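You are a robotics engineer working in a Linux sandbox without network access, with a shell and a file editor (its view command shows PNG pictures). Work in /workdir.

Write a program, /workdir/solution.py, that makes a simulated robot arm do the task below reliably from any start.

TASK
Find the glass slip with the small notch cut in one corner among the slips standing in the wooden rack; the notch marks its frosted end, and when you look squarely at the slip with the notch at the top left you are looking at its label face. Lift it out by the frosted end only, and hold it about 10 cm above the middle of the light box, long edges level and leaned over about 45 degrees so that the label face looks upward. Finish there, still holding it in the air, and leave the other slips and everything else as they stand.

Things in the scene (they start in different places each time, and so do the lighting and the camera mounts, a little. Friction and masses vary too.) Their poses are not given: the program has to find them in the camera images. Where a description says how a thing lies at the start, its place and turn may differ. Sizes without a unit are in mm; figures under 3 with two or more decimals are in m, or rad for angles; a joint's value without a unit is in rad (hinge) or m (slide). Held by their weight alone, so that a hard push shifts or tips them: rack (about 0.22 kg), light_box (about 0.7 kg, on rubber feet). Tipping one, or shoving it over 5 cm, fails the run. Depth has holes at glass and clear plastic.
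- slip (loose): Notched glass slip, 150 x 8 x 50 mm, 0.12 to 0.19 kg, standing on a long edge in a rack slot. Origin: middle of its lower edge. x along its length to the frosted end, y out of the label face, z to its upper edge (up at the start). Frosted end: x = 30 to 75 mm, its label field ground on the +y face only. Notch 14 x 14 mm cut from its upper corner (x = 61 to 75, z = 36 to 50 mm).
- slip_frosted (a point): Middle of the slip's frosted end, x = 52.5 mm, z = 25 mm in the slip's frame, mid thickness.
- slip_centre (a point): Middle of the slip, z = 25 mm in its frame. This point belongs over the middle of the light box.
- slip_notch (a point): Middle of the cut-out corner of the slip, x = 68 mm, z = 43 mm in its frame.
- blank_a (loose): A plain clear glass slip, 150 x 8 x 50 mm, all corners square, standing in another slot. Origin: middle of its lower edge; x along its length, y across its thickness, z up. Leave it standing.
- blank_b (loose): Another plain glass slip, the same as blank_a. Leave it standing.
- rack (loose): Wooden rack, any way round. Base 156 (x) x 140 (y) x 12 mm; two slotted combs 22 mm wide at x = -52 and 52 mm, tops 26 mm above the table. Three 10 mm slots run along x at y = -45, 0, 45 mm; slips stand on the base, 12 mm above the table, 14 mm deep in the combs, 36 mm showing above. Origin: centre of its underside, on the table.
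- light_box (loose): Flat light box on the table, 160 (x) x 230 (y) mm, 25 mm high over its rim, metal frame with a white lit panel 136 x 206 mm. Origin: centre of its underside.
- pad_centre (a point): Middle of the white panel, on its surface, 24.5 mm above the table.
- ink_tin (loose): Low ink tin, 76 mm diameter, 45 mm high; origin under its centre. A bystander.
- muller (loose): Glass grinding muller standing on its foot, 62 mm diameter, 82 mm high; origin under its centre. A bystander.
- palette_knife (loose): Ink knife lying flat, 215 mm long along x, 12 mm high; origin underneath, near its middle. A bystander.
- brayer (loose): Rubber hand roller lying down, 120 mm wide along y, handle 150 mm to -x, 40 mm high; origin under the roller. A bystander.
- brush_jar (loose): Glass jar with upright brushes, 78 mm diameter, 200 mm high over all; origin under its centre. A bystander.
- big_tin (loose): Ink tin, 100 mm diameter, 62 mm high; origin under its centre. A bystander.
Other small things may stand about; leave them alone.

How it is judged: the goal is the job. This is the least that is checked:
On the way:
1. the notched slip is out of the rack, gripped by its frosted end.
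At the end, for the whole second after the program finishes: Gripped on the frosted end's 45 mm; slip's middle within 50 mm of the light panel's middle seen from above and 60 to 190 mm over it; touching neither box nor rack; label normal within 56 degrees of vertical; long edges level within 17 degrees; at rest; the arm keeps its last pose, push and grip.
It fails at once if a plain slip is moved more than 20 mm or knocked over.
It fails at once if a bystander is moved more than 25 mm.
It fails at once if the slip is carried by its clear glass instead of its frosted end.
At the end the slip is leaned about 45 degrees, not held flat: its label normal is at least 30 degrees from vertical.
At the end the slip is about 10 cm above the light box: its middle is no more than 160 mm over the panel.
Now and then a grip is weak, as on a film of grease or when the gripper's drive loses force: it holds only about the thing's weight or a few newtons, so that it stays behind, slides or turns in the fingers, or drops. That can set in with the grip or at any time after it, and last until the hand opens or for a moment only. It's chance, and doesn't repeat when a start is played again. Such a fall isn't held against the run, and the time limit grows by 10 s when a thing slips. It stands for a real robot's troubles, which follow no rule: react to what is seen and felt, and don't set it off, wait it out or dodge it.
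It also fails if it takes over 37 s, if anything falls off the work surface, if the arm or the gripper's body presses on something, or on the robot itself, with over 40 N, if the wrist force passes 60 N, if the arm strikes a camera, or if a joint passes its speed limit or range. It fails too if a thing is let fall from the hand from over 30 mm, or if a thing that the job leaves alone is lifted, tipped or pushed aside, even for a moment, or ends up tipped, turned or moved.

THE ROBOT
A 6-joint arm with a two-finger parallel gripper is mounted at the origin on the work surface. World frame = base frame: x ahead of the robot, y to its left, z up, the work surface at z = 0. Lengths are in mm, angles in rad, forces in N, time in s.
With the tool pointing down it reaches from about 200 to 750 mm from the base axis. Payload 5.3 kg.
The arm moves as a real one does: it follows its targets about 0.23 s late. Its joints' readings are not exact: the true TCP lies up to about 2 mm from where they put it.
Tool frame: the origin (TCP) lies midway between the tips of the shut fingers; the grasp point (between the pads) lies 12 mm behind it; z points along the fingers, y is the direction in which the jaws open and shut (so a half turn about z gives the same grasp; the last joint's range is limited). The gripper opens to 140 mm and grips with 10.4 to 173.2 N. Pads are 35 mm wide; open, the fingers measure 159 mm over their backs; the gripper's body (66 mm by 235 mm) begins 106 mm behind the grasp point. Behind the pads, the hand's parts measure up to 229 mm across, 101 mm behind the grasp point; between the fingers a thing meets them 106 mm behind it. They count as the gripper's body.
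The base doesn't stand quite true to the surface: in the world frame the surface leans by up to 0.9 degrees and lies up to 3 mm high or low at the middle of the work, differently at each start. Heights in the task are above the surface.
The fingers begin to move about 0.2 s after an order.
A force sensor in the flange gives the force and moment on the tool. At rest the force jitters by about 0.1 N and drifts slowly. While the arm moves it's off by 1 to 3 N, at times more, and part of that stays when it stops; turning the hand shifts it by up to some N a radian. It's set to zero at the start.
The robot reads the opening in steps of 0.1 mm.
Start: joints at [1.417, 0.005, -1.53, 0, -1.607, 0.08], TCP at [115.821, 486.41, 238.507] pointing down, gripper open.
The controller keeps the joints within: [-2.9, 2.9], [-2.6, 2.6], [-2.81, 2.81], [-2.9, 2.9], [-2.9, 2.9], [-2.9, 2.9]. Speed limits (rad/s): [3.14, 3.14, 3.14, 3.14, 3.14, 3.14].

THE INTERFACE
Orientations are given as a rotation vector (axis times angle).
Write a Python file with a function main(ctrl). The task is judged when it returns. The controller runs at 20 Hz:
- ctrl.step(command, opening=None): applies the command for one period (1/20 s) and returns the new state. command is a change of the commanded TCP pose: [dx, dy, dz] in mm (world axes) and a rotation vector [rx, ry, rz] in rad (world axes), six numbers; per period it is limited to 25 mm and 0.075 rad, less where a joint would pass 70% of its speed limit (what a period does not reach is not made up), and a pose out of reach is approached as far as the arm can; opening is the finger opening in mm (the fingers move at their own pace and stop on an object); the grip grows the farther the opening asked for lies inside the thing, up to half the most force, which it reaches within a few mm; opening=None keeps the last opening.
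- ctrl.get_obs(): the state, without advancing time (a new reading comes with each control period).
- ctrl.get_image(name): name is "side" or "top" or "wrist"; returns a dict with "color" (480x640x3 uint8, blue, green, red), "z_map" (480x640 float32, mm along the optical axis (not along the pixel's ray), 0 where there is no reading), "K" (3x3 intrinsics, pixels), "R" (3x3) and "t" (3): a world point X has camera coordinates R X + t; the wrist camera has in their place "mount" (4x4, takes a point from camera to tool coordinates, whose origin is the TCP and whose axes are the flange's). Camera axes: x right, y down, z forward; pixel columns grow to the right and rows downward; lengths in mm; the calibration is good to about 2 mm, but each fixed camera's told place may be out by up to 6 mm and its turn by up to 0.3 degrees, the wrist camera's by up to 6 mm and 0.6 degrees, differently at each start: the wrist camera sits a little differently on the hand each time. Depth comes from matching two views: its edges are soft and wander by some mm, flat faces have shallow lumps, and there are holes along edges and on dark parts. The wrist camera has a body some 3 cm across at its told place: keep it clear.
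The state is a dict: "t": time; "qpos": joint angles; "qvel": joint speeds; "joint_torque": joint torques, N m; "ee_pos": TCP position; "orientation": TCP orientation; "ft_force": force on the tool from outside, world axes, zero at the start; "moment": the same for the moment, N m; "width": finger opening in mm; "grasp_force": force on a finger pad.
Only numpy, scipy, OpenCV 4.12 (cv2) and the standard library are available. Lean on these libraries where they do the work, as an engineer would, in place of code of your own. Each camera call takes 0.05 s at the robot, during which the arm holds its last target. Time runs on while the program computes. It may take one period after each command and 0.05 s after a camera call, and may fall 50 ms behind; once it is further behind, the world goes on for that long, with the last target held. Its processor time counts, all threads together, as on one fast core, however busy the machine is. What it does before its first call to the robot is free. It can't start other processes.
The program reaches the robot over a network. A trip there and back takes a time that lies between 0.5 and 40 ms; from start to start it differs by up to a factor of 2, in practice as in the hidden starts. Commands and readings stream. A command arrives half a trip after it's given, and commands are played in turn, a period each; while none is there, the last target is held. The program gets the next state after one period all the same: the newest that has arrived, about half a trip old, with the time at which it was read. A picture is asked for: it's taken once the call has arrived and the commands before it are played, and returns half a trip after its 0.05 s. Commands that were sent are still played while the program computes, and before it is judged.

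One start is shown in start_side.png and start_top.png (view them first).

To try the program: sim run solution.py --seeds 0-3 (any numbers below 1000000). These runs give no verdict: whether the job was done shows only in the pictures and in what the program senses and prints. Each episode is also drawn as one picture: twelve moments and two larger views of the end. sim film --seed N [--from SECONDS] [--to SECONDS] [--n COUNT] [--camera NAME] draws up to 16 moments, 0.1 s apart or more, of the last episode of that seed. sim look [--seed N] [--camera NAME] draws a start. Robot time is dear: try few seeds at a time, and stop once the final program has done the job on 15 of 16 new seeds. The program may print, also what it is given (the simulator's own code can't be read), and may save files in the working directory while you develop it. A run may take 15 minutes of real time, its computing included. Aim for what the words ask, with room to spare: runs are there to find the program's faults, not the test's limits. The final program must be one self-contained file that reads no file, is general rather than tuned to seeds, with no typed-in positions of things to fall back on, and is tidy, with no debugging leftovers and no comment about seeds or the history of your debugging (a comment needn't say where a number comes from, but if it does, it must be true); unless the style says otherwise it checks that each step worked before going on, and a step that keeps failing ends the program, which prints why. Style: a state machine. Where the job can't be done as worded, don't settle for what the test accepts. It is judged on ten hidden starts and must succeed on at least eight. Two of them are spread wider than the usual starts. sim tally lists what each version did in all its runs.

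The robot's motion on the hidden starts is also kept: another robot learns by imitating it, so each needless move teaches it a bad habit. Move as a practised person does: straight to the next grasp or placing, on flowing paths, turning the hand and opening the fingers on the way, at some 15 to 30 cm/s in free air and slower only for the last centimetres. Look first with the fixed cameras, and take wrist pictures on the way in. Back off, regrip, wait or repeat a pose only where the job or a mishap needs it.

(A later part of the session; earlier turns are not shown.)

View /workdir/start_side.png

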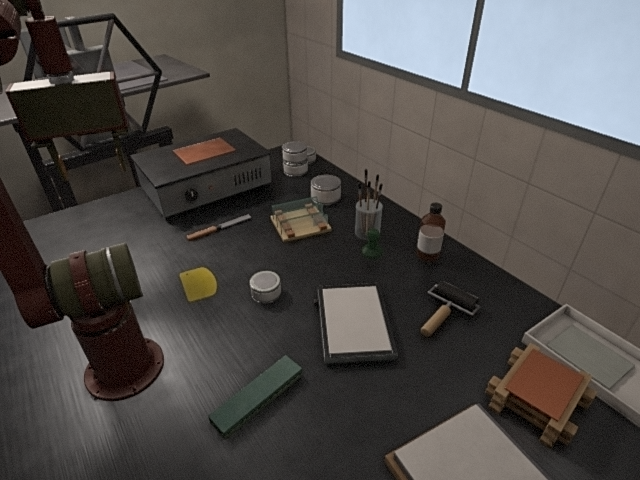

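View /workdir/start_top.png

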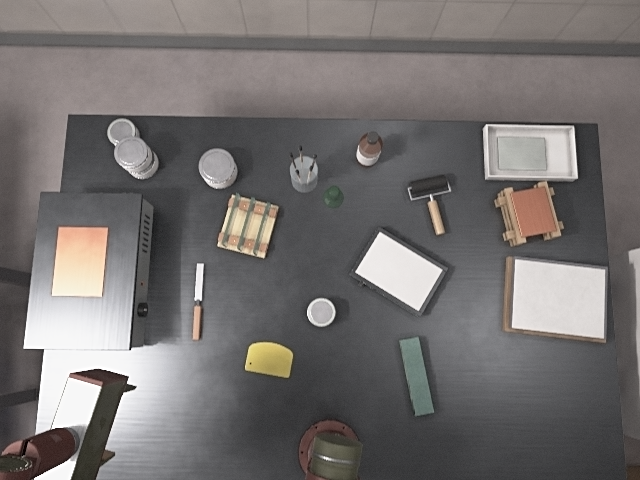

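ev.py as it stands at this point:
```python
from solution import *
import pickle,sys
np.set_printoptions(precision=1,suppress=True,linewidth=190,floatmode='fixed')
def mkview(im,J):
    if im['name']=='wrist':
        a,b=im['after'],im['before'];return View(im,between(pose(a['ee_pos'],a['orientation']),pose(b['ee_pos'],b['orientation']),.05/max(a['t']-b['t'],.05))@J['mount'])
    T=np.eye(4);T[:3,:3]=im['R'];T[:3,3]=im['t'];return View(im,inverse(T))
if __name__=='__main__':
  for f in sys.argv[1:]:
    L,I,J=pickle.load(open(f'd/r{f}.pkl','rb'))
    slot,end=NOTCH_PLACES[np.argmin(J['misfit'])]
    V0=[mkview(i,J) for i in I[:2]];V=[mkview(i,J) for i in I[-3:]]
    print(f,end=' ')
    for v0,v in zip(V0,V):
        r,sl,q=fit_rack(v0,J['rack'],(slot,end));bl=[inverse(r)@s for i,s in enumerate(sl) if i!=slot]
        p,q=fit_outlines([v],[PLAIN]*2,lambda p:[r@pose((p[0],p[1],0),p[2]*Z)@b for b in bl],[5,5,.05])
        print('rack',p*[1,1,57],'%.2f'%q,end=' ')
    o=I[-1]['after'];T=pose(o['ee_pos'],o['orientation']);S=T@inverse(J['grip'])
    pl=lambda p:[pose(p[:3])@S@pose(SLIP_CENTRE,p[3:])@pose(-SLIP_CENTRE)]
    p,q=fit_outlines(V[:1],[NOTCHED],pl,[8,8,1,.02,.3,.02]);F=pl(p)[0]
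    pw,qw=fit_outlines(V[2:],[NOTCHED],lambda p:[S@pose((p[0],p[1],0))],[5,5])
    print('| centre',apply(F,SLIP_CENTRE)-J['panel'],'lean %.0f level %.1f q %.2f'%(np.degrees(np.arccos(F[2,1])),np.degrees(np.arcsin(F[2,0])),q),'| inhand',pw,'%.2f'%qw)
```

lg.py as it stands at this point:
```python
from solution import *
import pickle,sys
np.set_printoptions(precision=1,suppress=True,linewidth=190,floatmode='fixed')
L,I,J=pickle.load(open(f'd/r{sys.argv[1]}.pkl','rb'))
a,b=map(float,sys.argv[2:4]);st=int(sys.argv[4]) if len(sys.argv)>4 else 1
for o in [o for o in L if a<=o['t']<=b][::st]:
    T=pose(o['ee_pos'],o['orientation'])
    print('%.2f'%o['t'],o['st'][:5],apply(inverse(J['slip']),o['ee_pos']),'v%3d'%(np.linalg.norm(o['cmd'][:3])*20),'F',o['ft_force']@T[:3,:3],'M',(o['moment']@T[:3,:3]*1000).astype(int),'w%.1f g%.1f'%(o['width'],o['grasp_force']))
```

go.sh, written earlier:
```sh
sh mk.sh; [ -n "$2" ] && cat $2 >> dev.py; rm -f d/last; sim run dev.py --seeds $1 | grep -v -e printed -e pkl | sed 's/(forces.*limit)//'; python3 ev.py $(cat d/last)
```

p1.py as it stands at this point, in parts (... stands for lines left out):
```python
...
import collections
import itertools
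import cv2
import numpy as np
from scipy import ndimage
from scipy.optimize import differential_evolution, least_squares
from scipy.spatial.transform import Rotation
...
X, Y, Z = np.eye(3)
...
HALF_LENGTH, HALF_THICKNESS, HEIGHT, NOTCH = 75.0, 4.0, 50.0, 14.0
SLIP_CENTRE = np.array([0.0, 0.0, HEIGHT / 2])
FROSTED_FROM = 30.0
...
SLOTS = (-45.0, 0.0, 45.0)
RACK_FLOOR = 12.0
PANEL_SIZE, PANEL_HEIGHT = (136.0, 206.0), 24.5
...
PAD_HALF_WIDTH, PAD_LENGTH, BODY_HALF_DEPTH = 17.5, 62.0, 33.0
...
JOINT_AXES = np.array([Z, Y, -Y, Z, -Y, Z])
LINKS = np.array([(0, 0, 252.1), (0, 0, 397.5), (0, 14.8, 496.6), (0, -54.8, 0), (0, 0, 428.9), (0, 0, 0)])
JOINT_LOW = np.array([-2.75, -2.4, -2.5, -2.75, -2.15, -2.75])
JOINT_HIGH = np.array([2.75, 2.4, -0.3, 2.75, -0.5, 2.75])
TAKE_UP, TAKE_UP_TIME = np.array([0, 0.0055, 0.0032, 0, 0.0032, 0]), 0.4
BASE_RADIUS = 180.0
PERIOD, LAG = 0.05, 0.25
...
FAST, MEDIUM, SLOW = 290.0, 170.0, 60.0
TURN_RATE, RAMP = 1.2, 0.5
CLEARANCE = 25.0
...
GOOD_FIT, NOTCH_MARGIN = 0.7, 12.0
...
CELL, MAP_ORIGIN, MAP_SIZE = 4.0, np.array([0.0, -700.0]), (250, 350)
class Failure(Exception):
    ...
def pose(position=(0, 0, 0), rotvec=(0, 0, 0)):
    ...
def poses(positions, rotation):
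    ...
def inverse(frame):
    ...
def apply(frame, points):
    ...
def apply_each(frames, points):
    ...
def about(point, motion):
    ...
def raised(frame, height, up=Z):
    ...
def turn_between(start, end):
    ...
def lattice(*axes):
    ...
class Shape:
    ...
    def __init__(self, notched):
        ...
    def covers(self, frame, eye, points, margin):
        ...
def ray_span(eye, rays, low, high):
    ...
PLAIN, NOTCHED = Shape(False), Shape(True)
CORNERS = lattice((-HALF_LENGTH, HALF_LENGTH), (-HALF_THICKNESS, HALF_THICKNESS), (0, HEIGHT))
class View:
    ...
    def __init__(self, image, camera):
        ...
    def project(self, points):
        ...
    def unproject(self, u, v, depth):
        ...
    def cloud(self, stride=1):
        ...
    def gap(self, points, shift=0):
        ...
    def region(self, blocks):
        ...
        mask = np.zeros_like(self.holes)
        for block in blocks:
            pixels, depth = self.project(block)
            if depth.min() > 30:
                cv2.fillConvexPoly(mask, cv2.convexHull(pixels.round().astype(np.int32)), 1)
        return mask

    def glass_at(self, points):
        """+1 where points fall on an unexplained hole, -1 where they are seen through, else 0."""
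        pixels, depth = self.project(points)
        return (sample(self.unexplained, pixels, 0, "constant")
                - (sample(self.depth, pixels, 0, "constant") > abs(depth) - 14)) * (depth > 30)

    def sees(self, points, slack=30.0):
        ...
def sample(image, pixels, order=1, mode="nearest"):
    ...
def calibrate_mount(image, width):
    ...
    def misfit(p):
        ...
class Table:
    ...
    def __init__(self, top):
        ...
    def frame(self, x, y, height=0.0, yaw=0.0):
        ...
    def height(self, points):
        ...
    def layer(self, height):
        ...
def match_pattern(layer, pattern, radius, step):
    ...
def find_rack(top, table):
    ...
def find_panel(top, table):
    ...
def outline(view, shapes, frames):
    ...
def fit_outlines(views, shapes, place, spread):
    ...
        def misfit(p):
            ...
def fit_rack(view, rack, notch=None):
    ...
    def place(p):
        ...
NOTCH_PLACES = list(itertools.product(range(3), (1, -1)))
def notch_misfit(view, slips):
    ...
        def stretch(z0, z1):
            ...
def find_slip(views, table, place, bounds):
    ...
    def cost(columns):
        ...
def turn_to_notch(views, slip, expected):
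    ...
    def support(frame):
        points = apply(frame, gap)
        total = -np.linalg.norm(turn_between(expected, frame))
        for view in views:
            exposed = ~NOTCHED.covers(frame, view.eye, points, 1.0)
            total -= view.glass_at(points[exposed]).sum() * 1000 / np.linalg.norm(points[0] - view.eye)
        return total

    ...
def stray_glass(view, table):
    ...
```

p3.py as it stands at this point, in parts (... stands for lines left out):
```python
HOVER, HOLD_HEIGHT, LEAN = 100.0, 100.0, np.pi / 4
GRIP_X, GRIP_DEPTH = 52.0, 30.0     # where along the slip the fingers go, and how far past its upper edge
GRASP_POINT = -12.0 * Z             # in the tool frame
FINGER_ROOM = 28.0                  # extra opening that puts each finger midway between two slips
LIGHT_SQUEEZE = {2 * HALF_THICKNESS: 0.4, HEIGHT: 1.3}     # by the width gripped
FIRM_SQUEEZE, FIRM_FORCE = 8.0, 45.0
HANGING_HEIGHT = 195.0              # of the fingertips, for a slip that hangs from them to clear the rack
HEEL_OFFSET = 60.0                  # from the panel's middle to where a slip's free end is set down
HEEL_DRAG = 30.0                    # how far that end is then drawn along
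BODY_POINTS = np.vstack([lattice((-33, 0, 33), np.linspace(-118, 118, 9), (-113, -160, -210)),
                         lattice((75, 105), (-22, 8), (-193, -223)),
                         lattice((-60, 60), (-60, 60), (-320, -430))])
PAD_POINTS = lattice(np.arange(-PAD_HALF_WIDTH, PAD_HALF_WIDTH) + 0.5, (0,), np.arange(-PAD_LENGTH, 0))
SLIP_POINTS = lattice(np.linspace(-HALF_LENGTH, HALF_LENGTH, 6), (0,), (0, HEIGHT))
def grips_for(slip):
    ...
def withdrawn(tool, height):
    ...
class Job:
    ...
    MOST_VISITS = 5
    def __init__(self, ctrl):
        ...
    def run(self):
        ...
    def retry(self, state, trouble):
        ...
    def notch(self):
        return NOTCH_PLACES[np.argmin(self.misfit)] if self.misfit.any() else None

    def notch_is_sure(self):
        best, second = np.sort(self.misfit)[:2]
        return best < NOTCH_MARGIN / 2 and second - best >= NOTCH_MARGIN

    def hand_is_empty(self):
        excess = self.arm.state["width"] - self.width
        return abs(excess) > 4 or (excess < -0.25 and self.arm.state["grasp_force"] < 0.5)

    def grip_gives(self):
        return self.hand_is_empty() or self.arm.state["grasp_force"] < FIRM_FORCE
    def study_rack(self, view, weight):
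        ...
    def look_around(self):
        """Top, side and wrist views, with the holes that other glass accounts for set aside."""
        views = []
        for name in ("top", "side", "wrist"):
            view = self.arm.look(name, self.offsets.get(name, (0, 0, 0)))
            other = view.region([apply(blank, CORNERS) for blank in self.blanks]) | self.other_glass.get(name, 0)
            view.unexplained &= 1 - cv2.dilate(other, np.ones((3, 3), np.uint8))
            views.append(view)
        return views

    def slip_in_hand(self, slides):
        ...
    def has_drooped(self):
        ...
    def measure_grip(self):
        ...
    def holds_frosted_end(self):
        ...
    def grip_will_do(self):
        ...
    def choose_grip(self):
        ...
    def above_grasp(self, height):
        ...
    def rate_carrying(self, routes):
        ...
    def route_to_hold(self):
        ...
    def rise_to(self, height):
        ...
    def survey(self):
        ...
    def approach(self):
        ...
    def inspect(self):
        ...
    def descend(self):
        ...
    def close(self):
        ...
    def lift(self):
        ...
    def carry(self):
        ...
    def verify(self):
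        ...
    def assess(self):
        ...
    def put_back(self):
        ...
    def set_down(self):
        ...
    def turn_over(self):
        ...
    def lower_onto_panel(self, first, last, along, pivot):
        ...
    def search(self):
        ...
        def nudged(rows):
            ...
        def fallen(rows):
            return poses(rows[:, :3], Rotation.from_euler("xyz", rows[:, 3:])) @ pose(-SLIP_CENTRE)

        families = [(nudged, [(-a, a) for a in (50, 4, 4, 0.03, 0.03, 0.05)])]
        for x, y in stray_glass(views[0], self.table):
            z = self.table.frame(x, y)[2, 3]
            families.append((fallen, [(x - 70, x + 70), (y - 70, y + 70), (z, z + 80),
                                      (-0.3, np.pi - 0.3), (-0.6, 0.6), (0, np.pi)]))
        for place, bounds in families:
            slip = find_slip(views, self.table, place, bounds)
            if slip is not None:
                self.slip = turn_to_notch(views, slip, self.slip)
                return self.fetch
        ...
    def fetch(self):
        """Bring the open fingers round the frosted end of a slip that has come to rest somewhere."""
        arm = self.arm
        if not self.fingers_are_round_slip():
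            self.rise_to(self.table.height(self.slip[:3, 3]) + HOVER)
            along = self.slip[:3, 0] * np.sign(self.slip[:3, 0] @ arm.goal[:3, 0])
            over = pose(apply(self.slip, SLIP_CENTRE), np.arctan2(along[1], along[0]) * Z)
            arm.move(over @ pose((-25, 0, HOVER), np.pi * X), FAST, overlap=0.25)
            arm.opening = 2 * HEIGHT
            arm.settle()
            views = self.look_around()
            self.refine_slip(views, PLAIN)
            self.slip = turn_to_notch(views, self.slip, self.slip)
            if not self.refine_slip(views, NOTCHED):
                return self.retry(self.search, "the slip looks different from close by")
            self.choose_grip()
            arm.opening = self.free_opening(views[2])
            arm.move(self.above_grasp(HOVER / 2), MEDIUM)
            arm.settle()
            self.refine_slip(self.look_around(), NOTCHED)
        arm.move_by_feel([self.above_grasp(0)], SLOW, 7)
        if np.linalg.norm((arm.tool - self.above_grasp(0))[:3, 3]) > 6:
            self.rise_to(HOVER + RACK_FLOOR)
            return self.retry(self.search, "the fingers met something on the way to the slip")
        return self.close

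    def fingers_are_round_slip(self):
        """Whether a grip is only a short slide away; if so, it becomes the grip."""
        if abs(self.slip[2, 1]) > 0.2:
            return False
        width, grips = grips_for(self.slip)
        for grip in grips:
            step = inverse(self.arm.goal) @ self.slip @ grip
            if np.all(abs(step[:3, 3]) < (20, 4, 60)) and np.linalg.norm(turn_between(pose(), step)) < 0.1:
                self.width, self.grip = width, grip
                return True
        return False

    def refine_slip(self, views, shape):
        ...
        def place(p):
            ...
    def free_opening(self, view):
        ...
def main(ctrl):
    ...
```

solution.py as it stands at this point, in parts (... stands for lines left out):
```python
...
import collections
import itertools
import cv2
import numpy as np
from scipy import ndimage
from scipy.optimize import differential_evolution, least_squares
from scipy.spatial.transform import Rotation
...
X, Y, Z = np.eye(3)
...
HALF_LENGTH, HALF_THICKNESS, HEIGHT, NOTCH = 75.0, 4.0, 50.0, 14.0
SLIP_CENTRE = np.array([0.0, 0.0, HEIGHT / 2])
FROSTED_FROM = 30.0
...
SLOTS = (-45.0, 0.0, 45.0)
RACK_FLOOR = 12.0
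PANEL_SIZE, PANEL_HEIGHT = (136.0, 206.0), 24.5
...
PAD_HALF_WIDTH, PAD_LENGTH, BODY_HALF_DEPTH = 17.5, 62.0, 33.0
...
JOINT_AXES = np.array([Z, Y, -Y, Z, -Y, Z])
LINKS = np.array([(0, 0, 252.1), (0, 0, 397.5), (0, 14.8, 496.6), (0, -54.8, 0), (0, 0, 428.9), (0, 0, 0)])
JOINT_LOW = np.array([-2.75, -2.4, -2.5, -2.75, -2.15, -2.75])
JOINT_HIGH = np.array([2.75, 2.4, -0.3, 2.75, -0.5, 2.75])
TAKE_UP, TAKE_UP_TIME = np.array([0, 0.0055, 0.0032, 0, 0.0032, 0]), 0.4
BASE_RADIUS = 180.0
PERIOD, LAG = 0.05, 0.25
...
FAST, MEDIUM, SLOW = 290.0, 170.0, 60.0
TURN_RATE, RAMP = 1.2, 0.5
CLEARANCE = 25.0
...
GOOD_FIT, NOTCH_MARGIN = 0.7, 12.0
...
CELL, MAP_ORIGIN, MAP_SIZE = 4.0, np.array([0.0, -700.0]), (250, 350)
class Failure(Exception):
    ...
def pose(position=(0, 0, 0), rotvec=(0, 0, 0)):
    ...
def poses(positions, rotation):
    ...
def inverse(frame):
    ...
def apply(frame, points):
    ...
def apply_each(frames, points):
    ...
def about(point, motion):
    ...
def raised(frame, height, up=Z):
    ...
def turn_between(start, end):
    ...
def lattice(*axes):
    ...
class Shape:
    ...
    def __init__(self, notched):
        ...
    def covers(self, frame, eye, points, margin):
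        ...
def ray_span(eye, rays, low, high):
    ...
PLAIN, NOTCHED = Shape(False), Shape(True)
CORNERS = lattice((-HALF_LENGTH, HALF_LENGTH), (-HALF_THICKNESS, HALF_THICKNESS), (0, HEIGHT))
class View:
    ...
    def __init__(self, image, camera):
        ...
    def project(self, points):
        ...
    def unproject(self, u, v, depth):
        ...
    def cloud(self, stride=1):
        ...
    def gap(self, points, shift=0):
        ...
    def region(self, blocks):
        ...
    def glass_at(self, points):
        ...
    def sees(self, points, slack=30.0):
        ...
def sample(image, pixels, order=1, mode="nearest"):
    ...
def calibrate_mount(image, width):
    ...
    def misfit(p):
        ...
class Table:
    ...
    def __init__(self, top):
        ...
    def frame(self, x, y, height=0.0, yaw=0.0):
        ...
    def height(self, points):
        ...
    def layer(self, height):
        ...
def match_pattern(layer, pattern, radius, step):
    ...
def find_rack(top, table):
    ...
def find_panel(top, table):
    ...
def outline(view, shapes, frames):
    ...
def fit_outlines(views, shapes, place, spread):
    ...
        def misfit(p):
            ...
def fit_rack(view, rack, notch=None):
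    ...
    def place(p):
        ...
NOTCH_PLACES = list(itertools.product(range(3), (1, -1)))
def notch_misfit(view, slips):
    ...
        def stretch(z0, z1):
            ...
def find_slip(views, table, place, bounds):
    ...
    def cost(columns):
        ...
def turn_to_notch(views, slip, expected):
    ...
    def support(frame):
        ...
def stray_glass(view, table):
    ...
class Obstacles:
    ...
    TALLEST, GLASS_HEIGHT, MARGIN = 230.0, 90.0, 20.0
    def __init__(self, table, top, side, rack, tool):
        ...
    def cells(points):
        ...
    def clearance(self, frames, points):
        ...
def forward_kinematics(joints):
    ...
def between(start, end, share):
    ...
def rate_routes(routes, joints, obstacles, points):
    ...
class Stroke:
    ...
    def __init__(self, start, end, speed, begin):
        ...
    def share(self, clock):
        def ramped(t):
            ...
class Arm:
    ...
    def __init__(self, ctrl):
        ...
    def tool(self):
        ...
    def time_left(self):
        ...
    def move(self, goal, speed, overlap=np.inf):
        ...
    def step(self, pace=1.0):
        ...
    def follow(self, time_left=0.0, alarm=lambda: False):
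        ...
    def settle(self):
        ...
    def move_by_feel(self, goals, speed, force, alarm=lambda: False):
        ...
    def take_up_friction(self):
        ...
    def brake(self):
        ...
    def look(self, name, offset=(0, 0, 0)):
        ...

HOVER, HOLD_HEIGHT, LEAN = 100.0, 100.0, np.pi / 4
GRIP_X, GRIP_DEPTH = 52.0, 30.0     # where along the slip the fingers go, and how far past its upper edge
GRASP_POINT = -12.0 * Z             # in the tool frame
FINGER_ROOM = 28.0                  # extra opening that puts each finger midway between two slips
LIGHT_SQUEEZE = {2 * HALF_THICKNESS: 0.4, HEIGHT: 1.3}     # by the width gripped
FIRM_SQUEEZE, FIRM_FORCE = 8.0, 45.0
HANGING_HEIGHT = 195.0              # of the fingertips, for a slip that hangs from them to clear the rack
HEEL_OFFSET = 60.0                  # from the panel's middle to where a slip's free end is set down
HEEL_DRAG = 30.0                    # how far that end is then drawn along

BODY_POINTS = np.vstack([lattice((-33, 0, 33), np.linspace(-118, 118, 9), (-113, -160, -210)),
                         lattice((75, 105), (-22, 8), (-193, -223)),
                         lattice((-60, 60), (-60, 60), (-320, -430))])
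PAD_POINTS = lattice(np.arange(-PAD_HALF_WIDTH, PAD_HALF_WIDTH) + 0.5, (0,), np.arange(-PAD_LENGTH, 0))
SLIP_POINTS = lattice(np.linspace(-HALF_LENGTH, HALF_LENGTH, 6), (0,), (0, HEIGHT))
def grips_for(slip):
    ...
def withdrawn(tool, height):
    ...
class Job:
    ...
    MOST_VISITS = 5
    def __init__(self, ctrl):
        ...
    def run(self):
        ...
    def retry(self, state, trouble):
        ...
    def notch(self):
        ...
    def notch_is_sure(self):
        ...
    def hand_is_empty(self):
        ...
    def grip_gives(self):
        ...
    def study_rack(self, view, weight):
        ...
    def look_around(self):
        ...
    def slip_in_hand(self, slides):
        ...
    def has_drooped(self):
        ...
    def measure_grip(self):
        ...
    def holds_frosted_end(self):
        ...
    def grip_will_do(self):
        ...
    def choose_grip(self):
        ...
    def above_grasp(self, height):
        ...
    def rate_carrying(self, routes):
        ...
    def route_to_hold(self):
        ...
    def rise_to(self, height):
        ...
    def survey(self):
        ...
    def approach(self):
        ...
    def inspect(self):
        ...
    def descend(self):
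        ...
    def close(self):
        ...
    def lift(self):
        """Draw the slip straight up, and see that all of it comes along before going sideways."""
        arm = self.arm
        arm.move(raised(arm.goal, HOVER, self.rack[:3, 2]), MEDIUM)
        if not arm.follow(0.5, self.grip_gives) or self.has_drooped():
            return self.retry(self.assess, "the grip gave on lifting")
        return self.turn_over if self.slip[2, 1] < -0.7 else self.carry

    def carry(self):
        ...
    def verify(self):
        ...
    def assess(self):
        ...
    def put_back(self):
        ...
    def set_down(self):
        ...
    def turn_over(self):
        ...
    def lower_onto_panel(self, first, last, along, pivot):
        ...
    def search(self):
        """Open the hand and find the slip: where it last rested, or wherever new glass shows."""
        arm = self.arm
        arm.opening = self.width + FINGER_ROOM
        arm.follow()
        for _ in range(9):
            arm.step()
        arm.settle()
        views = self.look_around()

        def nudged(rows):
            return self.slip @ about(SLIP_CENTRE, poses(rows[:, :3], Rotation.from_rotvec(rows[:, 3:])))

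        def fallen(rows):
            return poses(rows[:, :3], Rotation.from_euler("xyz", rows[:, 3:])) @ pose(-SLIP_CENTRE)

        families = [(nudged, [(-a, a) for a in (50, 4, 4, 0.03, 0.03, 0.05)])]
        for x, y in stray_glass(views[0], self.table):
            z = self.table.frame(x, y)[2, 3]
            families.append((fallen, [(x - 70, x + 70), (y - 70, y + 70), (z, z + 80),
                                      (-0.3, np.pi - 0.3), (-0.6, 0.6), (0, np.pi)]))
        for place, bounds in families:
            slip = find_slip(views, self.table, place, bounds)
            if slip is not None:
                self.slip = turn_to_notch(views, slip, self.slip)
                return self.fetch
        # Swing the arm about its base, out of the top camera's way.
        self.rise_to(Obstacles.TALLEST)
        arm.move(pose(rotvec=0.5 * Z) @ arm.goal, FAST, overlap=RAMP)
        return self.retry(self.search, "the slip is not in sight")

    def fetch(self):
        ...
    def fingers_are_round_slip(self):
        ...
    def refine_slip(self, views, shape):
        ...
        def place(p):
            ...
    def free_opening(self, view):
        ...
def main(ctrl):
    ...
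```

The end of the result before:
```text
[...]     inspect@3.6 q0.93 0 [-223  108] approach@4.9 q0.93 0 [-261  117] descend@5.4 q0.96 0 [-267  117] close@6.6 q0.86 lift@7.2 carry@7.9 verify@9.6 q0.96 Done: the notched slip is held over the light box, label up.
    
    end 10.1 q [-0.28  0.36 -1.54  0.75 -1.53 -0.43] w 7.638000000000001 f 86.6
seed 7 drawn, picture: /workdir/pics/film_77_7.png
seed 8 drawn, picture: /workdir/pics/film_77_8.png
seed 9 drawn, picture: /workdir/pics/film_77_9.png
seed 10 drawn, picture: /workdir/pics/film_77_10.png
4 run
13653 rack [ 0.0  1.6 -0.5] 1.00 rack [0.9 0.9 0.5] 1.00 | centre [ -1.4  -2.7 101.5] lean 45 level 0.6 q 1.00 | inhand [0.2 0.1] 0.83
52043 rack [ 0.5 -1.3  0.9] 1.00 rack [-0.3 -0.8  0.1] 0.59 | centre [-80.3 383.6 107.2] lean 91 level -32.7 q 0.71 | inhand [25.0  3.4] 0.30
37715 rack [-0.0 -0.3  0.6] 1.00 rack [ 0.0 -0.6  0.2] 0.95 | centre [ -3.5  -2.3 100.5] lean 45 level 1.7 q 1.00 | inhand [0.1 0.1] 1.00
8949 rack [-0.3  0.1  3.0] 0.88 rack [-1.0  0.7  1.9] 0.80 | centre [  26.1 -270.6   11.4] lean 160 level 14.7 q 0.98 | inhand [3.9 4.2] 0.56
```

```bash
cd /workdir; cat > t6.py <<'E'
from ev import *
rows=[]
for f,k in((52043,0),(52043,1),(8949,2)):
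    L,I,J=pickle.load(open(f'd/r{f}.pkl','rb'))
    W=[i for i in I if i['st'] in('search','fetch')];W=W[[i['name'] for i in W].index('top'):][3*k:3*k+3];r=[]
    print(apply(inverse(J['rack']),J['slip'][:3,3]),(inverse(J['rack'])@J['slip'])[:3,:3].ravel(),J['offsets'])
    for im in W:
        v=mkview(im,J)
        if im['name']!='wrist':v=View(im,pose(J['offsets'][im['name']])@v.camera)
        c0=v.project(J['rack'][:3,3])[0] if im['name']!='wrist' else np.array([320,240.]);n=480 if im['name']=='wrist' else 110
        for c in (im['color'],np.dstack([255-v.holes*255]*3)):
            c=cv2.resize(cv2.getRectSubPix(c,(n,n),tuple(c0)),(320,320))
            r.append(c)
        for p in v.project(apply(J['slip'],NOTCHED.edges))[0]:cv2.circle(c,tuple(((p-c0)*320/n+159.5).round().astype(int)),1,(0,0,255),-1)
    rows.append(np.hstack(r))
cv2.imwrite('m.png',np.vstack(rows))
E
python3 t6.py; python3 lg.py 52043 4.3 6.6 2;python3 lg.py 13653 6.2 7.8 2
```

View /workdir/m.png

```text
[-1.5 -1.3 38.1] [ 1.0 -0.0 -0.0 -0.0 -1.0 -0.0 -0.0  0.0 -1.0] {'top': array([-7.4, -1.5,  2.7]), 'side': array([ 4.5, -3.2,  0.8])}
[-1.5 -1.3 38.1] [ 1.0 -0.0 -0.0 -0.0 -1.0 -0.0 -0.0  0.0 -1.0] {'top': array([-7.4, -1.5,  2.7]), 'side': array([ 4.5, -3.2,  0.8])}
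[80.3  9.4 11.1] [-1.0 -0.2  0.1 -0.1 -0.3 -1.0  0.3 -0.9  0.2] {'top': array([-0.1,  3.9,  1.7]), 'side': array([-0.2,  7.5,  2.5])}
4.38 lift [-50.0  -1.2  18.0] v  1 F [-3.4  1.8  0.9] M [ 68  74 -70] w7.6 g86.6
4.48 lift [-50.0  -1.2  18.0] v 10 F [-3.6  1.9  0.8] M [ 50  70 -65] w7.6 g86.6
4.58 lift [-50.0  -1.2  18.0] v 56 F [-3.4  2.0  0.9] M [ 53  85 -73] w7.6 g86.6
4.68 lift [-49.9  -1.3  17.7] v 90 F [-1.8  1.6  2.0] M [160 286 -70] w8.0 g1.2
4.78 lift [-48.7  -1.9  13.4] v 35 F [-4.5  3.2  2.8] M [  3  -2 -84] w8.0 g1.1
4.88 asses [-49.4  -1.6   6.1] v  0 F [-3.6  2.8  0.5] M [ 19  35 -81] w8.0 g1.1
4.98 asses [-50.2  -1.2   0.8] v  0 F [-3.6  3.7  1.5] M [ 21  55 -95] w8.0 g1.1
5.08 asses [-50.4  -1.1  -1.7] v  0 F [-4.1  2.6  2.1] M [ 28  54 -94] w8.0 g1.1
5.18 put_b [-50.3  -1.1  -2.7] v  0 F [-4.2  2.9  2.3] M [ 34  44 -85] w8.0 g1.1
5.28 put_b [-50.3  -1.1  -3.1] v  1 F [-4.4  2.9  2.3] M [ 32  58 -96] w8.0 g1.1
5.38 put_b [-50.3  -1.1  -3.3] v 19 F [-3.9  3.3  2.4] M [ 27  36 -91] w8.0 g1.1
5.48 put_b [-50.3  -1.2  -3.3] v 47 F [-3.9  3.0  2.4] M [ 25  32 -93] w8.0 g1.1
5.58 put_b [-50.3  -1.1  -3.3] v 59 F [-3.9  3.1  2.3] M [ 36  63 -78] w8.0 g1.1
5.68 put_b [-51.3  -0.6  -3.1] v 45 F [-3.1  4.2  0.9] M [  -8   -3 -102] w8.0 g1.1
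5.78 put_b [-52.7   0.1  -0.1] v 18 F [-2.3  5.3 -1.0] M [-413  131 -236] w8.0 g6.0
5.88 put_b [-52.3  -0.1   5.3] v  0 F [-3.0  3.8  1.5] M [-306  134 -106] w8.0 g2.2
5.98 put_b [-51.2  -0.6  10.1] v  0 F [-3.7  1.6 -2.3] M [ 261   63 -108] w8.0 g1.7
6.08 put_b [-51.1  -0.7  12.4] v  0 F [-3.1  1.9 -4.0] M [ 412  138 -102] w8.0 g2.2
6.18 searc [-50.8  -0.8  13.8] v  0 F [-3.2  1.8 -2.6] M [344 231 -68] w8.0 g2.1
6.28 searc [-50.4  -1.0  14.7] v  0 F [-2.3  2.2 -3.3] M [357 273 -58] w8.0 g2.3
6.38 searc [-49.9  -1.3  15.5] v  0 F [-3.7  3.5  1.3] M [  12   41 -107] w12.9 g0.0
6.48 searc [-49.3  -1.6  16.3] v  0 F [-2.7  3.4  0.7] M [ 29  46 -84] w31.9 g0.0
6.58 searc [-49.2  -1.6  16.4] v  0 F [-2.8  2.9  0.6] M [ 31  38 -84] w35.5 g0.0
6.29 desce [51.9 -0.6 70.7] v140 F [-1.1 -0.1  1.5] M [-22 -18   0] w36.0 g0.0
6.39 desce [52.0 -0.3 58.3] v111 F [-0.1 -0.5 -0.4] M [-25 -26  13] w36.0 g0.0
6.49 desce [51.9 -0.3 45.9] v 51 F [-0.1 -0.8 -0.0] M [-49  -6  -4] w36.0 g0.0
6.59 desce [51.9 -0.2 34.7] v  6 F [ 0.0 -0.5  0.4] M [-75 -59  13] w36.0 g0.0
6.69 close [52.5  0.2 27.1] v  0 F [-0.0  0.2  0.4] M [-49 -17   5] w36.0 g0.0
6.79 close [52.6  0.2 23.3] v  0 F [-0.3 -0.7  0.0] M [-65 -11  28] w36.0 g0.0
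6.89 close [52.8  0.0 21.7] v 15 F [ 0.5 -0.4 -0.1] M [-48 -14   0] w31.1 g0.0
6.99 close [52.9 -0.1 21.3] v 28 F [ 0.3 -0.6 -0.0] M [-30  -9  -3] w18.9 g0.0
7.09 close [52.9 -0.1 21.3] v  2 F [ 0.2 -0.5 -0.0] M [-44 -15   1] w11.5 g0.0
7.19 close [52.9 -0.1 21.3] v  0 F [0.1 0.2 0.2] M [-100  -31   28] w7.8 g66.8
7.35 lift [52.9 -0.1 21.3] v  7 F [ 0.4  0.2 -0.5] M [-158   -8   11] w7.6 g86.6
7.45 lift [52.9 -0.1 21.3] v 23 F [ 0.5  0.2 -0.3] M [-161  -31   27] w7.6 g86.6
7.55 lift [52.9 -0.1 21.3] v 95 F [0.5 0.5 0.2] M [-180  -35   40] w7.6 g86.6
7.65 lift [52.7  0.6 23.4] v144 F [0.2 1.2 3.3] M [-412   60  -62] w7.6 g86.6
7.75 lift [52.7  1.0 31.5] v168 F [-0.5  1.6  2.2] M [-224   78  -76] w7.6 g86.6
```

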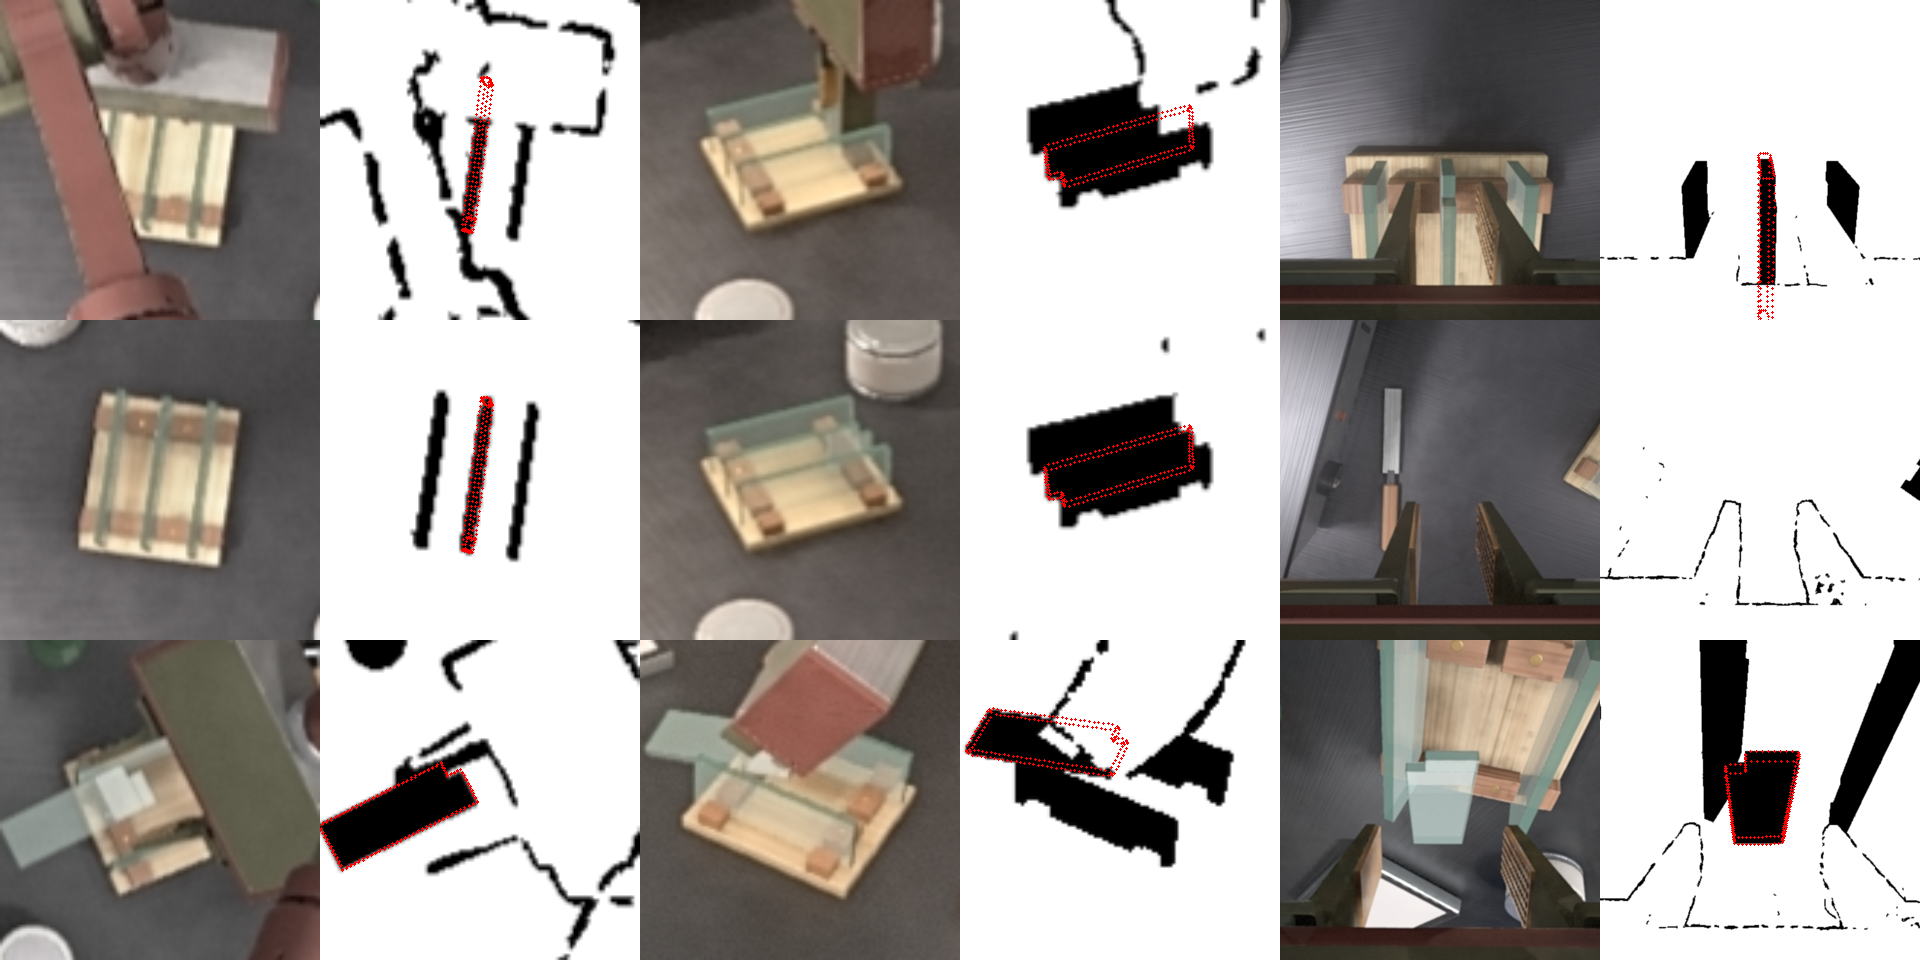

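```bash
cd /workdir; python3 - <<'E'
s=open('p1.py').read()
s=s.replace('''    def glass_at(self, points):''','''    def set_aside(self, mask):
        """Treat the pixels in and next to a mask as hidden."""
        hidden = cv2.dilate(mask, np.ones((3, 3), np.uint8)) > 0
        self.unexplained[hidden] = self.nearest[hidden] = 0

    def glass_at(self, points, slack=14.0):''').replace("abs(depth) - 14)","abs(depth) - slack)").replace("glass_at(points[exposed])","glass_at(points[exposed], 3.0)")
open('p1.py','w').write(s)
s=open('p3.py').read()
s=s.replace('''            other = view.region([apply(blank, CORNERS) for blank in self.blanks]) | self.other_glass.get(name, 0)
            view.unexplained &= 1 - cv2.dilate(other, np.ones((3, 3), np.uint8))
''','''            blanks = view.region([apply(blank, CORNERS) for blank in self.blanks])
            view.set_aside(blanks | self.other_glass.get(name, 0))
''')
s=s.replace("                self.slip = turn_to_notch(views, slip, self.slip)\n","                self.slip = slip if place is nudged else turn_to_notch(views, slip, self.slip)\n")
s=s.replace('''            self.refine_slip(views, PLAIN)
            self.slip = turn_to_notch(views, self.slip, self.slip)
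''','''            if not self.slip_stands():
                self.refine_slip(views, PLAIN)
                self.slip = turn_to_notch(views, self.slip, self.slip)
''').replace("        if abs(self.slip[2, 1]) > 0.2:\n","        if not self.slip_stands():\n").replace('''    def hand_is_empty''','''    def slip_stands(self):
        return abs(self.slip[2, 1]) < 0.2

    def hand_is_empty''')
s=s.replace('''            return self.retry(self.search, "the fingers met something on the way to the slip")
''','''            blocked = "the fingers meet something on the way to the slip"
            if self.trouble == blocked:
                arm.follow()
                raise Failure(blocked)
            return self.retry(self.search, blocked)
''')
open('p3.py','w').write(s)
E
(cat hook.txt; echo "TMAX=24;FAULTS={52043:('lift',0.0,7.97,999),42558:('lift',0.15,8.6,6),57046:('lift',0.35,7.93,999),41443:('close',0.3,7.9,999),55240:('carry',0.1,7.93,999)}") > h.py; sh go.sh 9,4,1,5,11 h.py
```

```text
seed 9: ran (12.77 s, 0.44 s of it while the program computed)
  peaks : {'wrist_N': 4.18, 'joint_speed': 0.28}
    survey@0.0 q1.00 3 [-3  1] q0.95 3 [-20   1] approach@0.2 q0.94 3 [-131    3] descend@2.5 q0.97 3 [-143    3] close@3.7 q1.00 lift@4.3 FAULT ('lift', 0.0, 7.97, 999) 4.37 the grip gave on lifting; next: assess
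    assess@4.8 put_back@5.1 search@6.2 q0.98 q0.98 fetch@6.8 close@7.5 q0.97 lift@8.1 carry@8.7 verify@10.7 q0.98 Done: the notched slip is held over the light box, label up.
    
    end 11.3 q [-0.84  0.25 -1.67  0.85 -1.17 -0.12] w 7.772 f 86.6
seed 4: ran (13.58 s, 0.39 s of it while the program computed)
  peaks : {'wrist_N': 2.58, 'joint_speed': 0.26}
    survey@0.0 q1.00 3 [-1  0] q0.95 3 [-9  4] approach@0.2 q0.93 3 [-96  15] descend@3.5 q0.97 3 [-103   15] close@4.6 q1.00 lift@5.2 FAULT ('lift', 0.15, 8.6, 6) 5.38 the grip gave on lifting; next: assess
    assess@5.8 search@6.1 q0.98 q0.99 fetch@6.8 close@8.3 q1.00 lift@8.8 carry@9.5 verify@11.6 q0.99 Done: the notched slip is held over the light box, label up.
    
    end 12.1 q [-0.07  0.33 -1.57  0.8  -1.39 -0.29] w 7.772 f 86.6
seed 1: ran (15.45 s, 0.44 s of it while the program computed)
  peaks : {'wrist_N': 4.88, 'joint_speed': 0.3}
    survey@0.0 q1.00 2 [-3  2] q0.94 2 [-15  20] approach@0.2 q0.95 2 [-126   33] descend@3.6 q0.97 2 [-177   24] close@4.8 q1.00 lift@5.4 FAULT ('lift', 0.35, 7.93, 999) 5.78 carry@6.0 the grip gave on the way; next: assess
    assess@6.2 put_back@6.6 search@8.8 q1.00 q1.00 fetch@9.4 close@10.2 q0.95 lift@10.7 carry@11.3 verify@13.3 q0.93 Done: the notched slip is held over the light box, label up.
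    
    end 14.0 q [ 0.87  0.39 -1.63 -0.49 -1.75  0.94] w 7.772 f 86.6
seed 5: ran (13.43 s, 0.47 s of it while the program computed)
  peaks : {'wrist_N': 2.74, 'joint_speed': 0.27}
    survey@0.0 q1.00 5 [-4  3] q0.98 5 [-11   9] approach@0.2 q0.96 5 [-10   9] descend@3.7 q0.97 5 [-21  30] close@4.9 FAULT ('close', 0.3, 7.9, 999) 5.22 the fingers got no firm grip; next: search
    search@6.1 q0.98 q0.98 fetch@6.7 close@7.4 q1.00 lift@7.9 carry@8.6 verify@11.4 q0.99 Done: the notched slip is held over the light box, label up.
    
    end 11.9 q [ 0.09  0.35 -1.54  0.83 -1.28 -0.17] w 7.772 f 86.6
seed 11: ran (18.77 s, 0.42 s of it while the program computed)
  peaks : {'wrist_N': 8.46, 'joint_speed': 0.34}
    survey@0.0 q1.00 5 [-5  2] q0.99 5 [-21   3] approach@0.2 q0.87 5 [-105   20] descend@1.6 q0.93 5 [-156   17] close@2.8 q1.00 lift@3.7 carry@4.3 FAULT ('carry', 0.1, 7.93, 999) 4.45 the grip gave on the way; next: assess
    assess@4.8 set_down@5.2 q0.37 q0.90 q0.90 search@12.8 q0.94 q0.94 fetch@13.4 close@14.2 q0.95 lift@14.8 carry@15.5 verify@16.7 q0.94 Done: the notched slip is held over the light box, label up.
    
    end 17.3 q [ 0.11  0.34 -1.73 -0.73 -1.46  0.6 ] w 7.772 f 86.6
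seed 1 drawn, picture: /workdir/pics/film_82_1.png
seed 4 drawn, picture: /workdir/pics/film_82_4.png
seed 5 drawn, picture: /workdir/pics/film_82_5.png
seed 9 drawn, picture: /workdir/pics/film_82_9.png
seed 11 drawn, picture: /workdir/pics/film_82_11.png
5 run
41443 rack [-0.1 -0.3 -0.2] 1.00 rack [-0.2 -0.3 -0.0] 1.00 | centre [  0.0  -4.0 100.8] lean 45 level 3.4 q 1.00 | inhand [-0.1  0.0] 0.96
42558 rack [-0.1 -1.1  0.1] 1.00 rack [ 0.0 -0.9 -0.0] 0.92 | centre [ -3.9  -4.8 102.0] lean 45 level 0.4 q 1.00 | inhand [0.0 0.0] 0.96
52043 rack [ 0.4 -1.3  0.1] 1.00 rack [ 0.1 -1.6 -0.0] 0.95 | centre [  2.9   1.2 101.5] lean 45 level 0.4 q 1.00 | inhand [0.1 0.2] 0.93
57046 rack [ 0.0 -0.0  0.1] 1.00 rack [-0.1 -0.2  0.1] 0.92 | centre [ -9.5  12.4 104.1] lean 46 level -0.4 q 1.00 | inhand [ 0.0 -0.2] 0.94
55240 rack [  0.4 -16.5  -6.0] 0.79 rack [ -0.2 -18.5  -6.0] 0.99 | centre [ -7.7   2.8 102.7] lean 45 level -0.9 q 1.00 | inhand [ 0.1 -0.3] 0.96
```

```bash
cd /workdir; python3 -c "
from ev import *
for f in (41443,42558,52043,57046,55240,13653,65020):
  L,I,J=pickle.load(open(f'd/r{f}.pkl','rb'));print(J['grip'][:3,3],J['grip'][0,2]*57)
L,I,J=pickle.load(open(f'd/r55240.pkl','rb'))
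for o in L:
  if 2.6<o['t']<6.2 and int(o['t']*20)%2:print('%.2f'%o['t'],o['st'],apply(inverse(J['rack']),o['ee_pos']),o['ft_force'],round(o['grasp_force']))
"; sim film --seed 11 --from 4.3 --to 6.5 --n 12 --camera wrist; cp pics/$(ls -t pics | head -1) m.png
```

View /workdir/m.png

```text
[51.8 -0.1 21.0] -0.2774927450612804
[51.7 -0.3 19.4] 1.0919253718563453
[52.9 -0.1 19.6] -0.15982232945086466
[50.4  0.2 16.5] 0.292194247402941
[46.7 -0.1 19.3] 0.3086034251869749
[53.1 -0.6 19.9] 0.05848429667376903
[51.2 -0.2 18.4] 0.07176041485005295
2.68 descend [-51.2  44.6  37.1] [-1.9  1.5  0.3] 0
2.78 descend [-51.3  44.0  28.9] [-1.0  0.9  1.0] 0
2.88 close [-51.5  43.8  24.3] [-1.4  1.1  0.5] 0
2.98 close [-51.5  43.9  22.2] [-1.7  2.0  1.1] 0
3.08 close [-51.4  43.9  21.3] [-1.7  1.5  0.7] 0
3.18 close [-51.6  44.2  21.0] [-2.3  1.3  0.4] 0
3.28 close [-51.9  44.6  20.7] [-1.8  0.9  0.0] 0
3.38 close [-52.1  44.9  20.7] [-2.0  1.7 -0.0] 0
3.48 close [-52.3  45.1  20.7] [-1.4  1.6  0.5] 0
3.58 close [-52.4  45.3  20.7] [-1.7  1.4  0.4] 0
3.79 lift [-52.4  45.3  20.7] [-1.2  1.1  0.1] 87
3.89 lift [-52.4  45.3  20.7] [-1.2  1.0  0.4] 87
3.99 lift [-52.3  45.4  21.0] [-0.3  1.7 -1.2] 87
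4.09 lift [-53.4  44.5  23.9] [-2.0  0.3 -2.6] 87
4.19 lift [-53.2  44.5  32.1] [-2.7  1.3 -3.8] 87
4.29 lift [-52.6  44.9  44.8] [-2.5  1.7 -4.3] 87
4.45 carry [-51.8  45.6  67.5] [-1.7  2.3 -0.8] 87
4.55 carry [-52.1  45.4  79.7] [-2.3  1.4 -2.3] 87
4.65 carry [-53.1  44.5  92.6] [-1.2  1.8 -1.8] 87
4.75 carry [-53.7  39.3 104.1] [-2.4  4.8 -1.6] 3
4.85 carry [-52.8  26.0 112.1] [-1.3  2.1  0.2] 3
4.95 assess [-51.9  11.4 116.2] [-1.9  1.3 -3.1] 13
5.05 assess [-51.2   2.7 118.3] [-2.2  1.4 -1.0] 7
5.15 assess [-50.7  -1.9 119.3] [-2.2  3.0 -0.8] 7
5.25 set_down [-50.6  -3.8 119.7] [-1.8  2.8 -1.2] 8
5.35 set_down [-50.5  -4.6 119.9] [-2.3  3.6 -1.5] 8
5.45 set_down [-51.0  -5.5 120.3] [-1.5  3.4 -1.1] 8
5.55 set_down [-52.0  -6.4 123.3] [-1.9  3.6 -2.6] 8
5.65 set_down [-51.9  -6.5 132.0] [-1.5  2.9 -3.4] 3
5.75 set_down [-51.3  -6.3 145.1] [-2.5  0.9 -1.6] 3
5.85 set_down [-50.8  -6.1 159.3] [-1.7  0.4 -0.5] 3
5.95 set_down [-50.5  -6.8 170.9] [-1.1  1.9 -0.6] 3
6.05 set_down [-50.1 -10.9 177.8] [-2.6  2.6 -1.0] 3
6.15 set_down [-49.1 -20.6 181.1] [-2.5  3.5 -0.2] 3
picture: /workdir/pics/part_4_11.png
```

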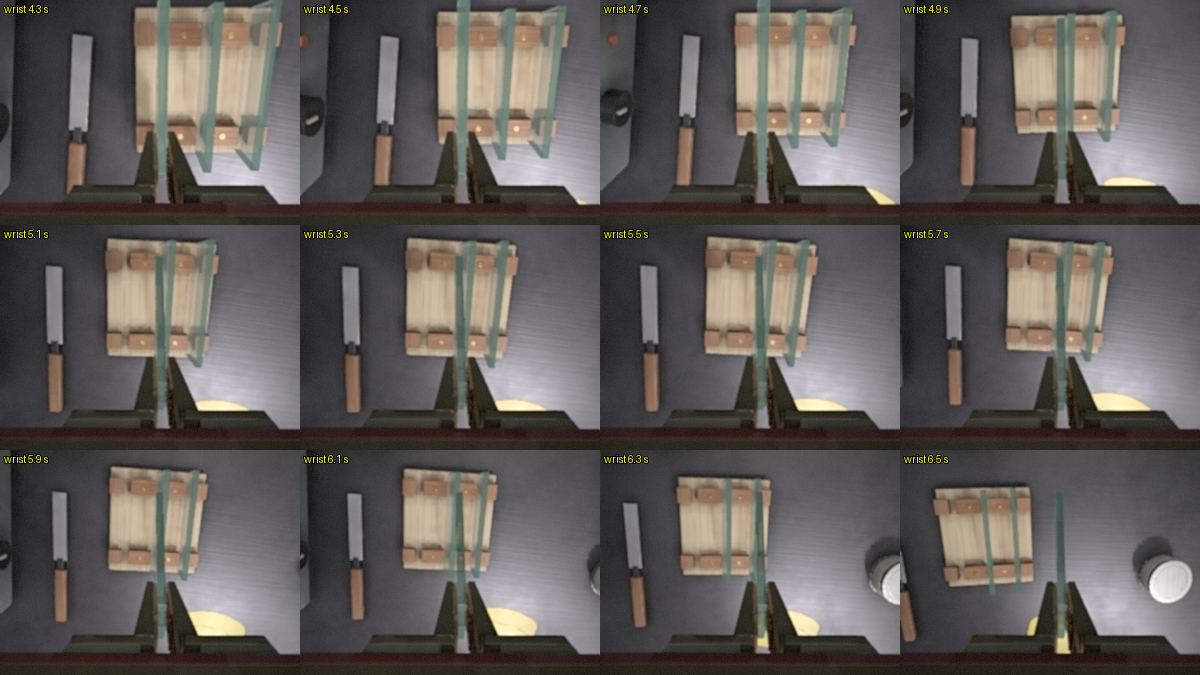

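```bash
cd /workdir; python3 - <<'E'
s=open('p3.py').read()
s=s.replace('''        """Draw the slip straight up, and see that all of it comes along before going sideways."""
        arm = self.arm
        arm.move(raised(arm.goal, HOVER, self.rack[:3, 2]), MEDIUM)
''','''        """Draw the slip straight up, and see that all of it comes along before going sideways."""
        arm = self.arm
        rise = HANGING_HEIGHT - self.table.height(arm.goal[:3, 3])
        arm.move(raised(arm.goal, rise, self.rack[:3, 2]), MEDIUM)
''').replace("HANGING_HEIGHT = 195.0              # of the fingertips, for a slip that hangs from them to clear the rack","HANGING_HEIGHT = 190.0              # of the fingertips, so that a slip that swings down still clears the rack").replace("(50, 4, 4, 0.03","(50, 4, 2, 0.03")
open('p3.py','w').write(s)
E
(cat hook.txt; echo "TMAX=26;FAULTS={55240:('carry',0.1,7.93,999),19609:('lift',0.5,7.93,999),31223:('none',0,0,0)}") > h.py; sh go.sh 11,6,12 h.py; awk 'length>120' solution.py; python3 -m pyflakes solution.py 2>&1 | head; sed -n 1,60p solution.py
```

```text
seed 11: ran (20.78 s, 0.47 s of it while the program computed)
  peaks : {'wrist_N': 4.7, 'joint_speed': 0.36}
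    survey@0.0 q1.00 5 [-5  2] q0.99 5 [-21   3] approach@0.2 q0.87 5 [-106   20] descend@1.6 q0.93 5 [-157   20] close@2.8 q1.00 lift@3.8 carry@4.8 FAULT ('carry', 0.1, 7.93, 999) 4.92 the grip gave on the way; next: assess
    assess@5.3 set_down@5.7 q0.43 q0.91 q0.91 search@13.8 q0.98 q0.99 fetch@14.4 close@15.2 q0.86 lift@15.9 the grip gave on lifting; next: assess
    assess@16.9 q0.98 carry@17.4 verify@18.7 q0.95 Done: the notched slip is held over the light box, label up.
    
    end 19.3 q [ 0.13  0.26 -1.83 -0.78 -1.38  0.64] w 7.772 f 86.6
seed 6: ran (15.87 s, 0.38 s of it while the program computed)
  peaks : {'wrist_N': 5.82, 'joint_speed': 0.28}
    survey@0.0 q1.00 2 [-3  2] q1.00 2 [-14  11] approach@0.2 q0.93 2 [-81  11] descend@3.2 q0.96 2 [-86  11] close@4.4 q1.00 lift@5.0 FAULT ('lift', 0.5, 7.93, 999) 5.49 the grip gave on lifting; next: assess
    assess@5.9 put_back@6.3 search@8.8 q0.96 q0.96 fetch@9.4 close@10.1 q1.00 lift@10.7 carry@11.7 verify@13.9 q1.00 Done: the notched slip is held over the light box, label up.
    
    end 14.4 q [ 0.05  0.34 -1.56  0.77 -1.48 -0.38] w 7.638000000000001 f 86.6
seed 12: ran (10.74 s, 0.24 s of it while the program computed)
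  peaks : {'wrist_N': 3.14, 'joint_speed': 0.27}
    survey@0.0 q1.00 1 [-6  4] q1.00 1 [-16  12] approach@0.2 q0.94 1 [-46  19] descend@3.6 q0.95 1 [-66  57] close@4.8 q1.00 lift@5.3 the grip gave on lifting; next: assess
    assess@5.7 q1.00 carry@6.8 verify@8.8 q1.00 Done: the notched slip is held over the light box, label up.
    
    end 9.3 q [ 0.02 -0.66 -2.45  0.56 -0.72 -2.38] w 7.638000000000001 f 86.6
seed 6 drawn, picture: /workdir/pics/film_85_6.png
seed 11 drawn, picture: /workdir/pics/film_85_11.png
seed 12 drawn, picture: /workdir/pics/film_85_12.png
3 run
31223 rack [-0.0  0.2 -0.0] 1.00 rack [-0.2  0.2 -0.0] 1.00 | centre [  2.3   2.0 100.2] lean 45 level -0.0 q 1.00 | inhand [-0.2 -0.0] 1.00
19609 rack [-0.6  0.5 -0.3] 1.00 rack [ 0.0  0.4 -0.1] 1.00 | centre [ -3.5  -3.6 100.3] lean 45 level -0.1 q 1.00 | inhand [0.1 0.1] 0.97
55240 rack [ 0.0 -0.0 -0.0] 1.00 rack [-0.1 -0.1  0.1] 0.99 | centre [ -6.8   1.9 103.0] lean 45 level -0.8 q 1.00 | inhand [ 0.2 -0.3] 1.00
        return apply(self.camera, np.stack([(u - K[0, 2]) / K[0, 0] * depth, (v - K[1, 2]) / K[1, 1] * depth, depth], -1))
        self.heights = cv2.dilate(np.maximum(heights, glass), cv2.getStructuringElement(cv2.MORPH_ELLIPSE, (size, size)))
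"""Take the notched glass slip from the rack and hold it, label up, over the light box.

Glass gives no depth, so the holes in a depth map are the slips' silhouettes: all slip
poses, and the notch, come from fitting the slip's shape to those holes.
Lengths are in mm, angles in rad; a pose is a 4x4 matrix.
"""
import collections
import itertools

import cv2
import numpy as np
from scipy import ndimage
from scipy.optimize import differential_evolution, least_squares
from scipy.spatial.transform import Rotation

cv2.setNumThreads(1)

X, Y, Z = np.eye(3)

# The slip, in its own frame.
HALF_LENGTH, HALF_THICKNESS, HEIGHT, NOTCH = 75.0, 4.0, 50.0, 14.0
SLIP_CENTRE = np.array([0.0, 0.0, HEIGHT / 2])
FROSTED_FROM = 30.0

# The rack and the light box.
SLOTS = (-45.0, 0.0, 45.0)
RACK_FLOOR = 12.0
PANEL_SIZE, PANEL_HEIGHT = (136.0, 206.0), 24.5

# The hand, in the tool frame.
PAD_HALF_WIDTH, PAD_LENGTH, BODY_HALF_DEPTH = 17.5, 62.0, 33.0

# The arm: each joint's axis, the link after it, and a range clear of its limits and of singular poses.
JOINT_AXES = np.array([Z, Y, -Y, Z, -Y, Z])
LINKS = np.array([(0, 0, 252.1), (0, 0, 397.5), (0, 14.8, 496.6), (0, -54.8, 0), (0, 0, 428.9), (0, 0, 0)])
JOINT_LOW = np.array([-2.75, -2.4, -2.5, -2.75, -2.15, -2.75])
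JOINT_HIGH = np.array([2.75, 2.4, -0.3, 2.75, -0.5, 2.75])
TAKE_UP, TAKE_UP_TIME = np.array([0, 0.0055, 0.0032, 0, 0.0032, 0]), 0.4
BASE_RADIUS = 180.0
PERIOD, LAG = 0.05, 0.25

# Motion: speeds in mm/s and rad/s, the time to reach them, the height kept over things.
FAST, MEDIUM, SLOW = 290.0, 170.0, 60.0
TURN_RATE, RAMP = 1.2, 0.5
CLEARANCE = 25.0

# Seeing: the share of an outline that must match, and the pixels by which the notch's place must lead.
GOOD_FIT, NOTCH_MARGIN = 0.7, 12.0

# The map of the work surface.
CELL, MAP_ORIGIN, MAP_SIZE = 4.0, np.array([0.0, -700.0]), (250, 350)


class Failure(Exception):
    """A step that cannot be made to work; the message says why."""


# ---------------------------------------------------------------- geometry

def pose(position=(0, 0, 0), rotvec=(0, 0, 0)):
```

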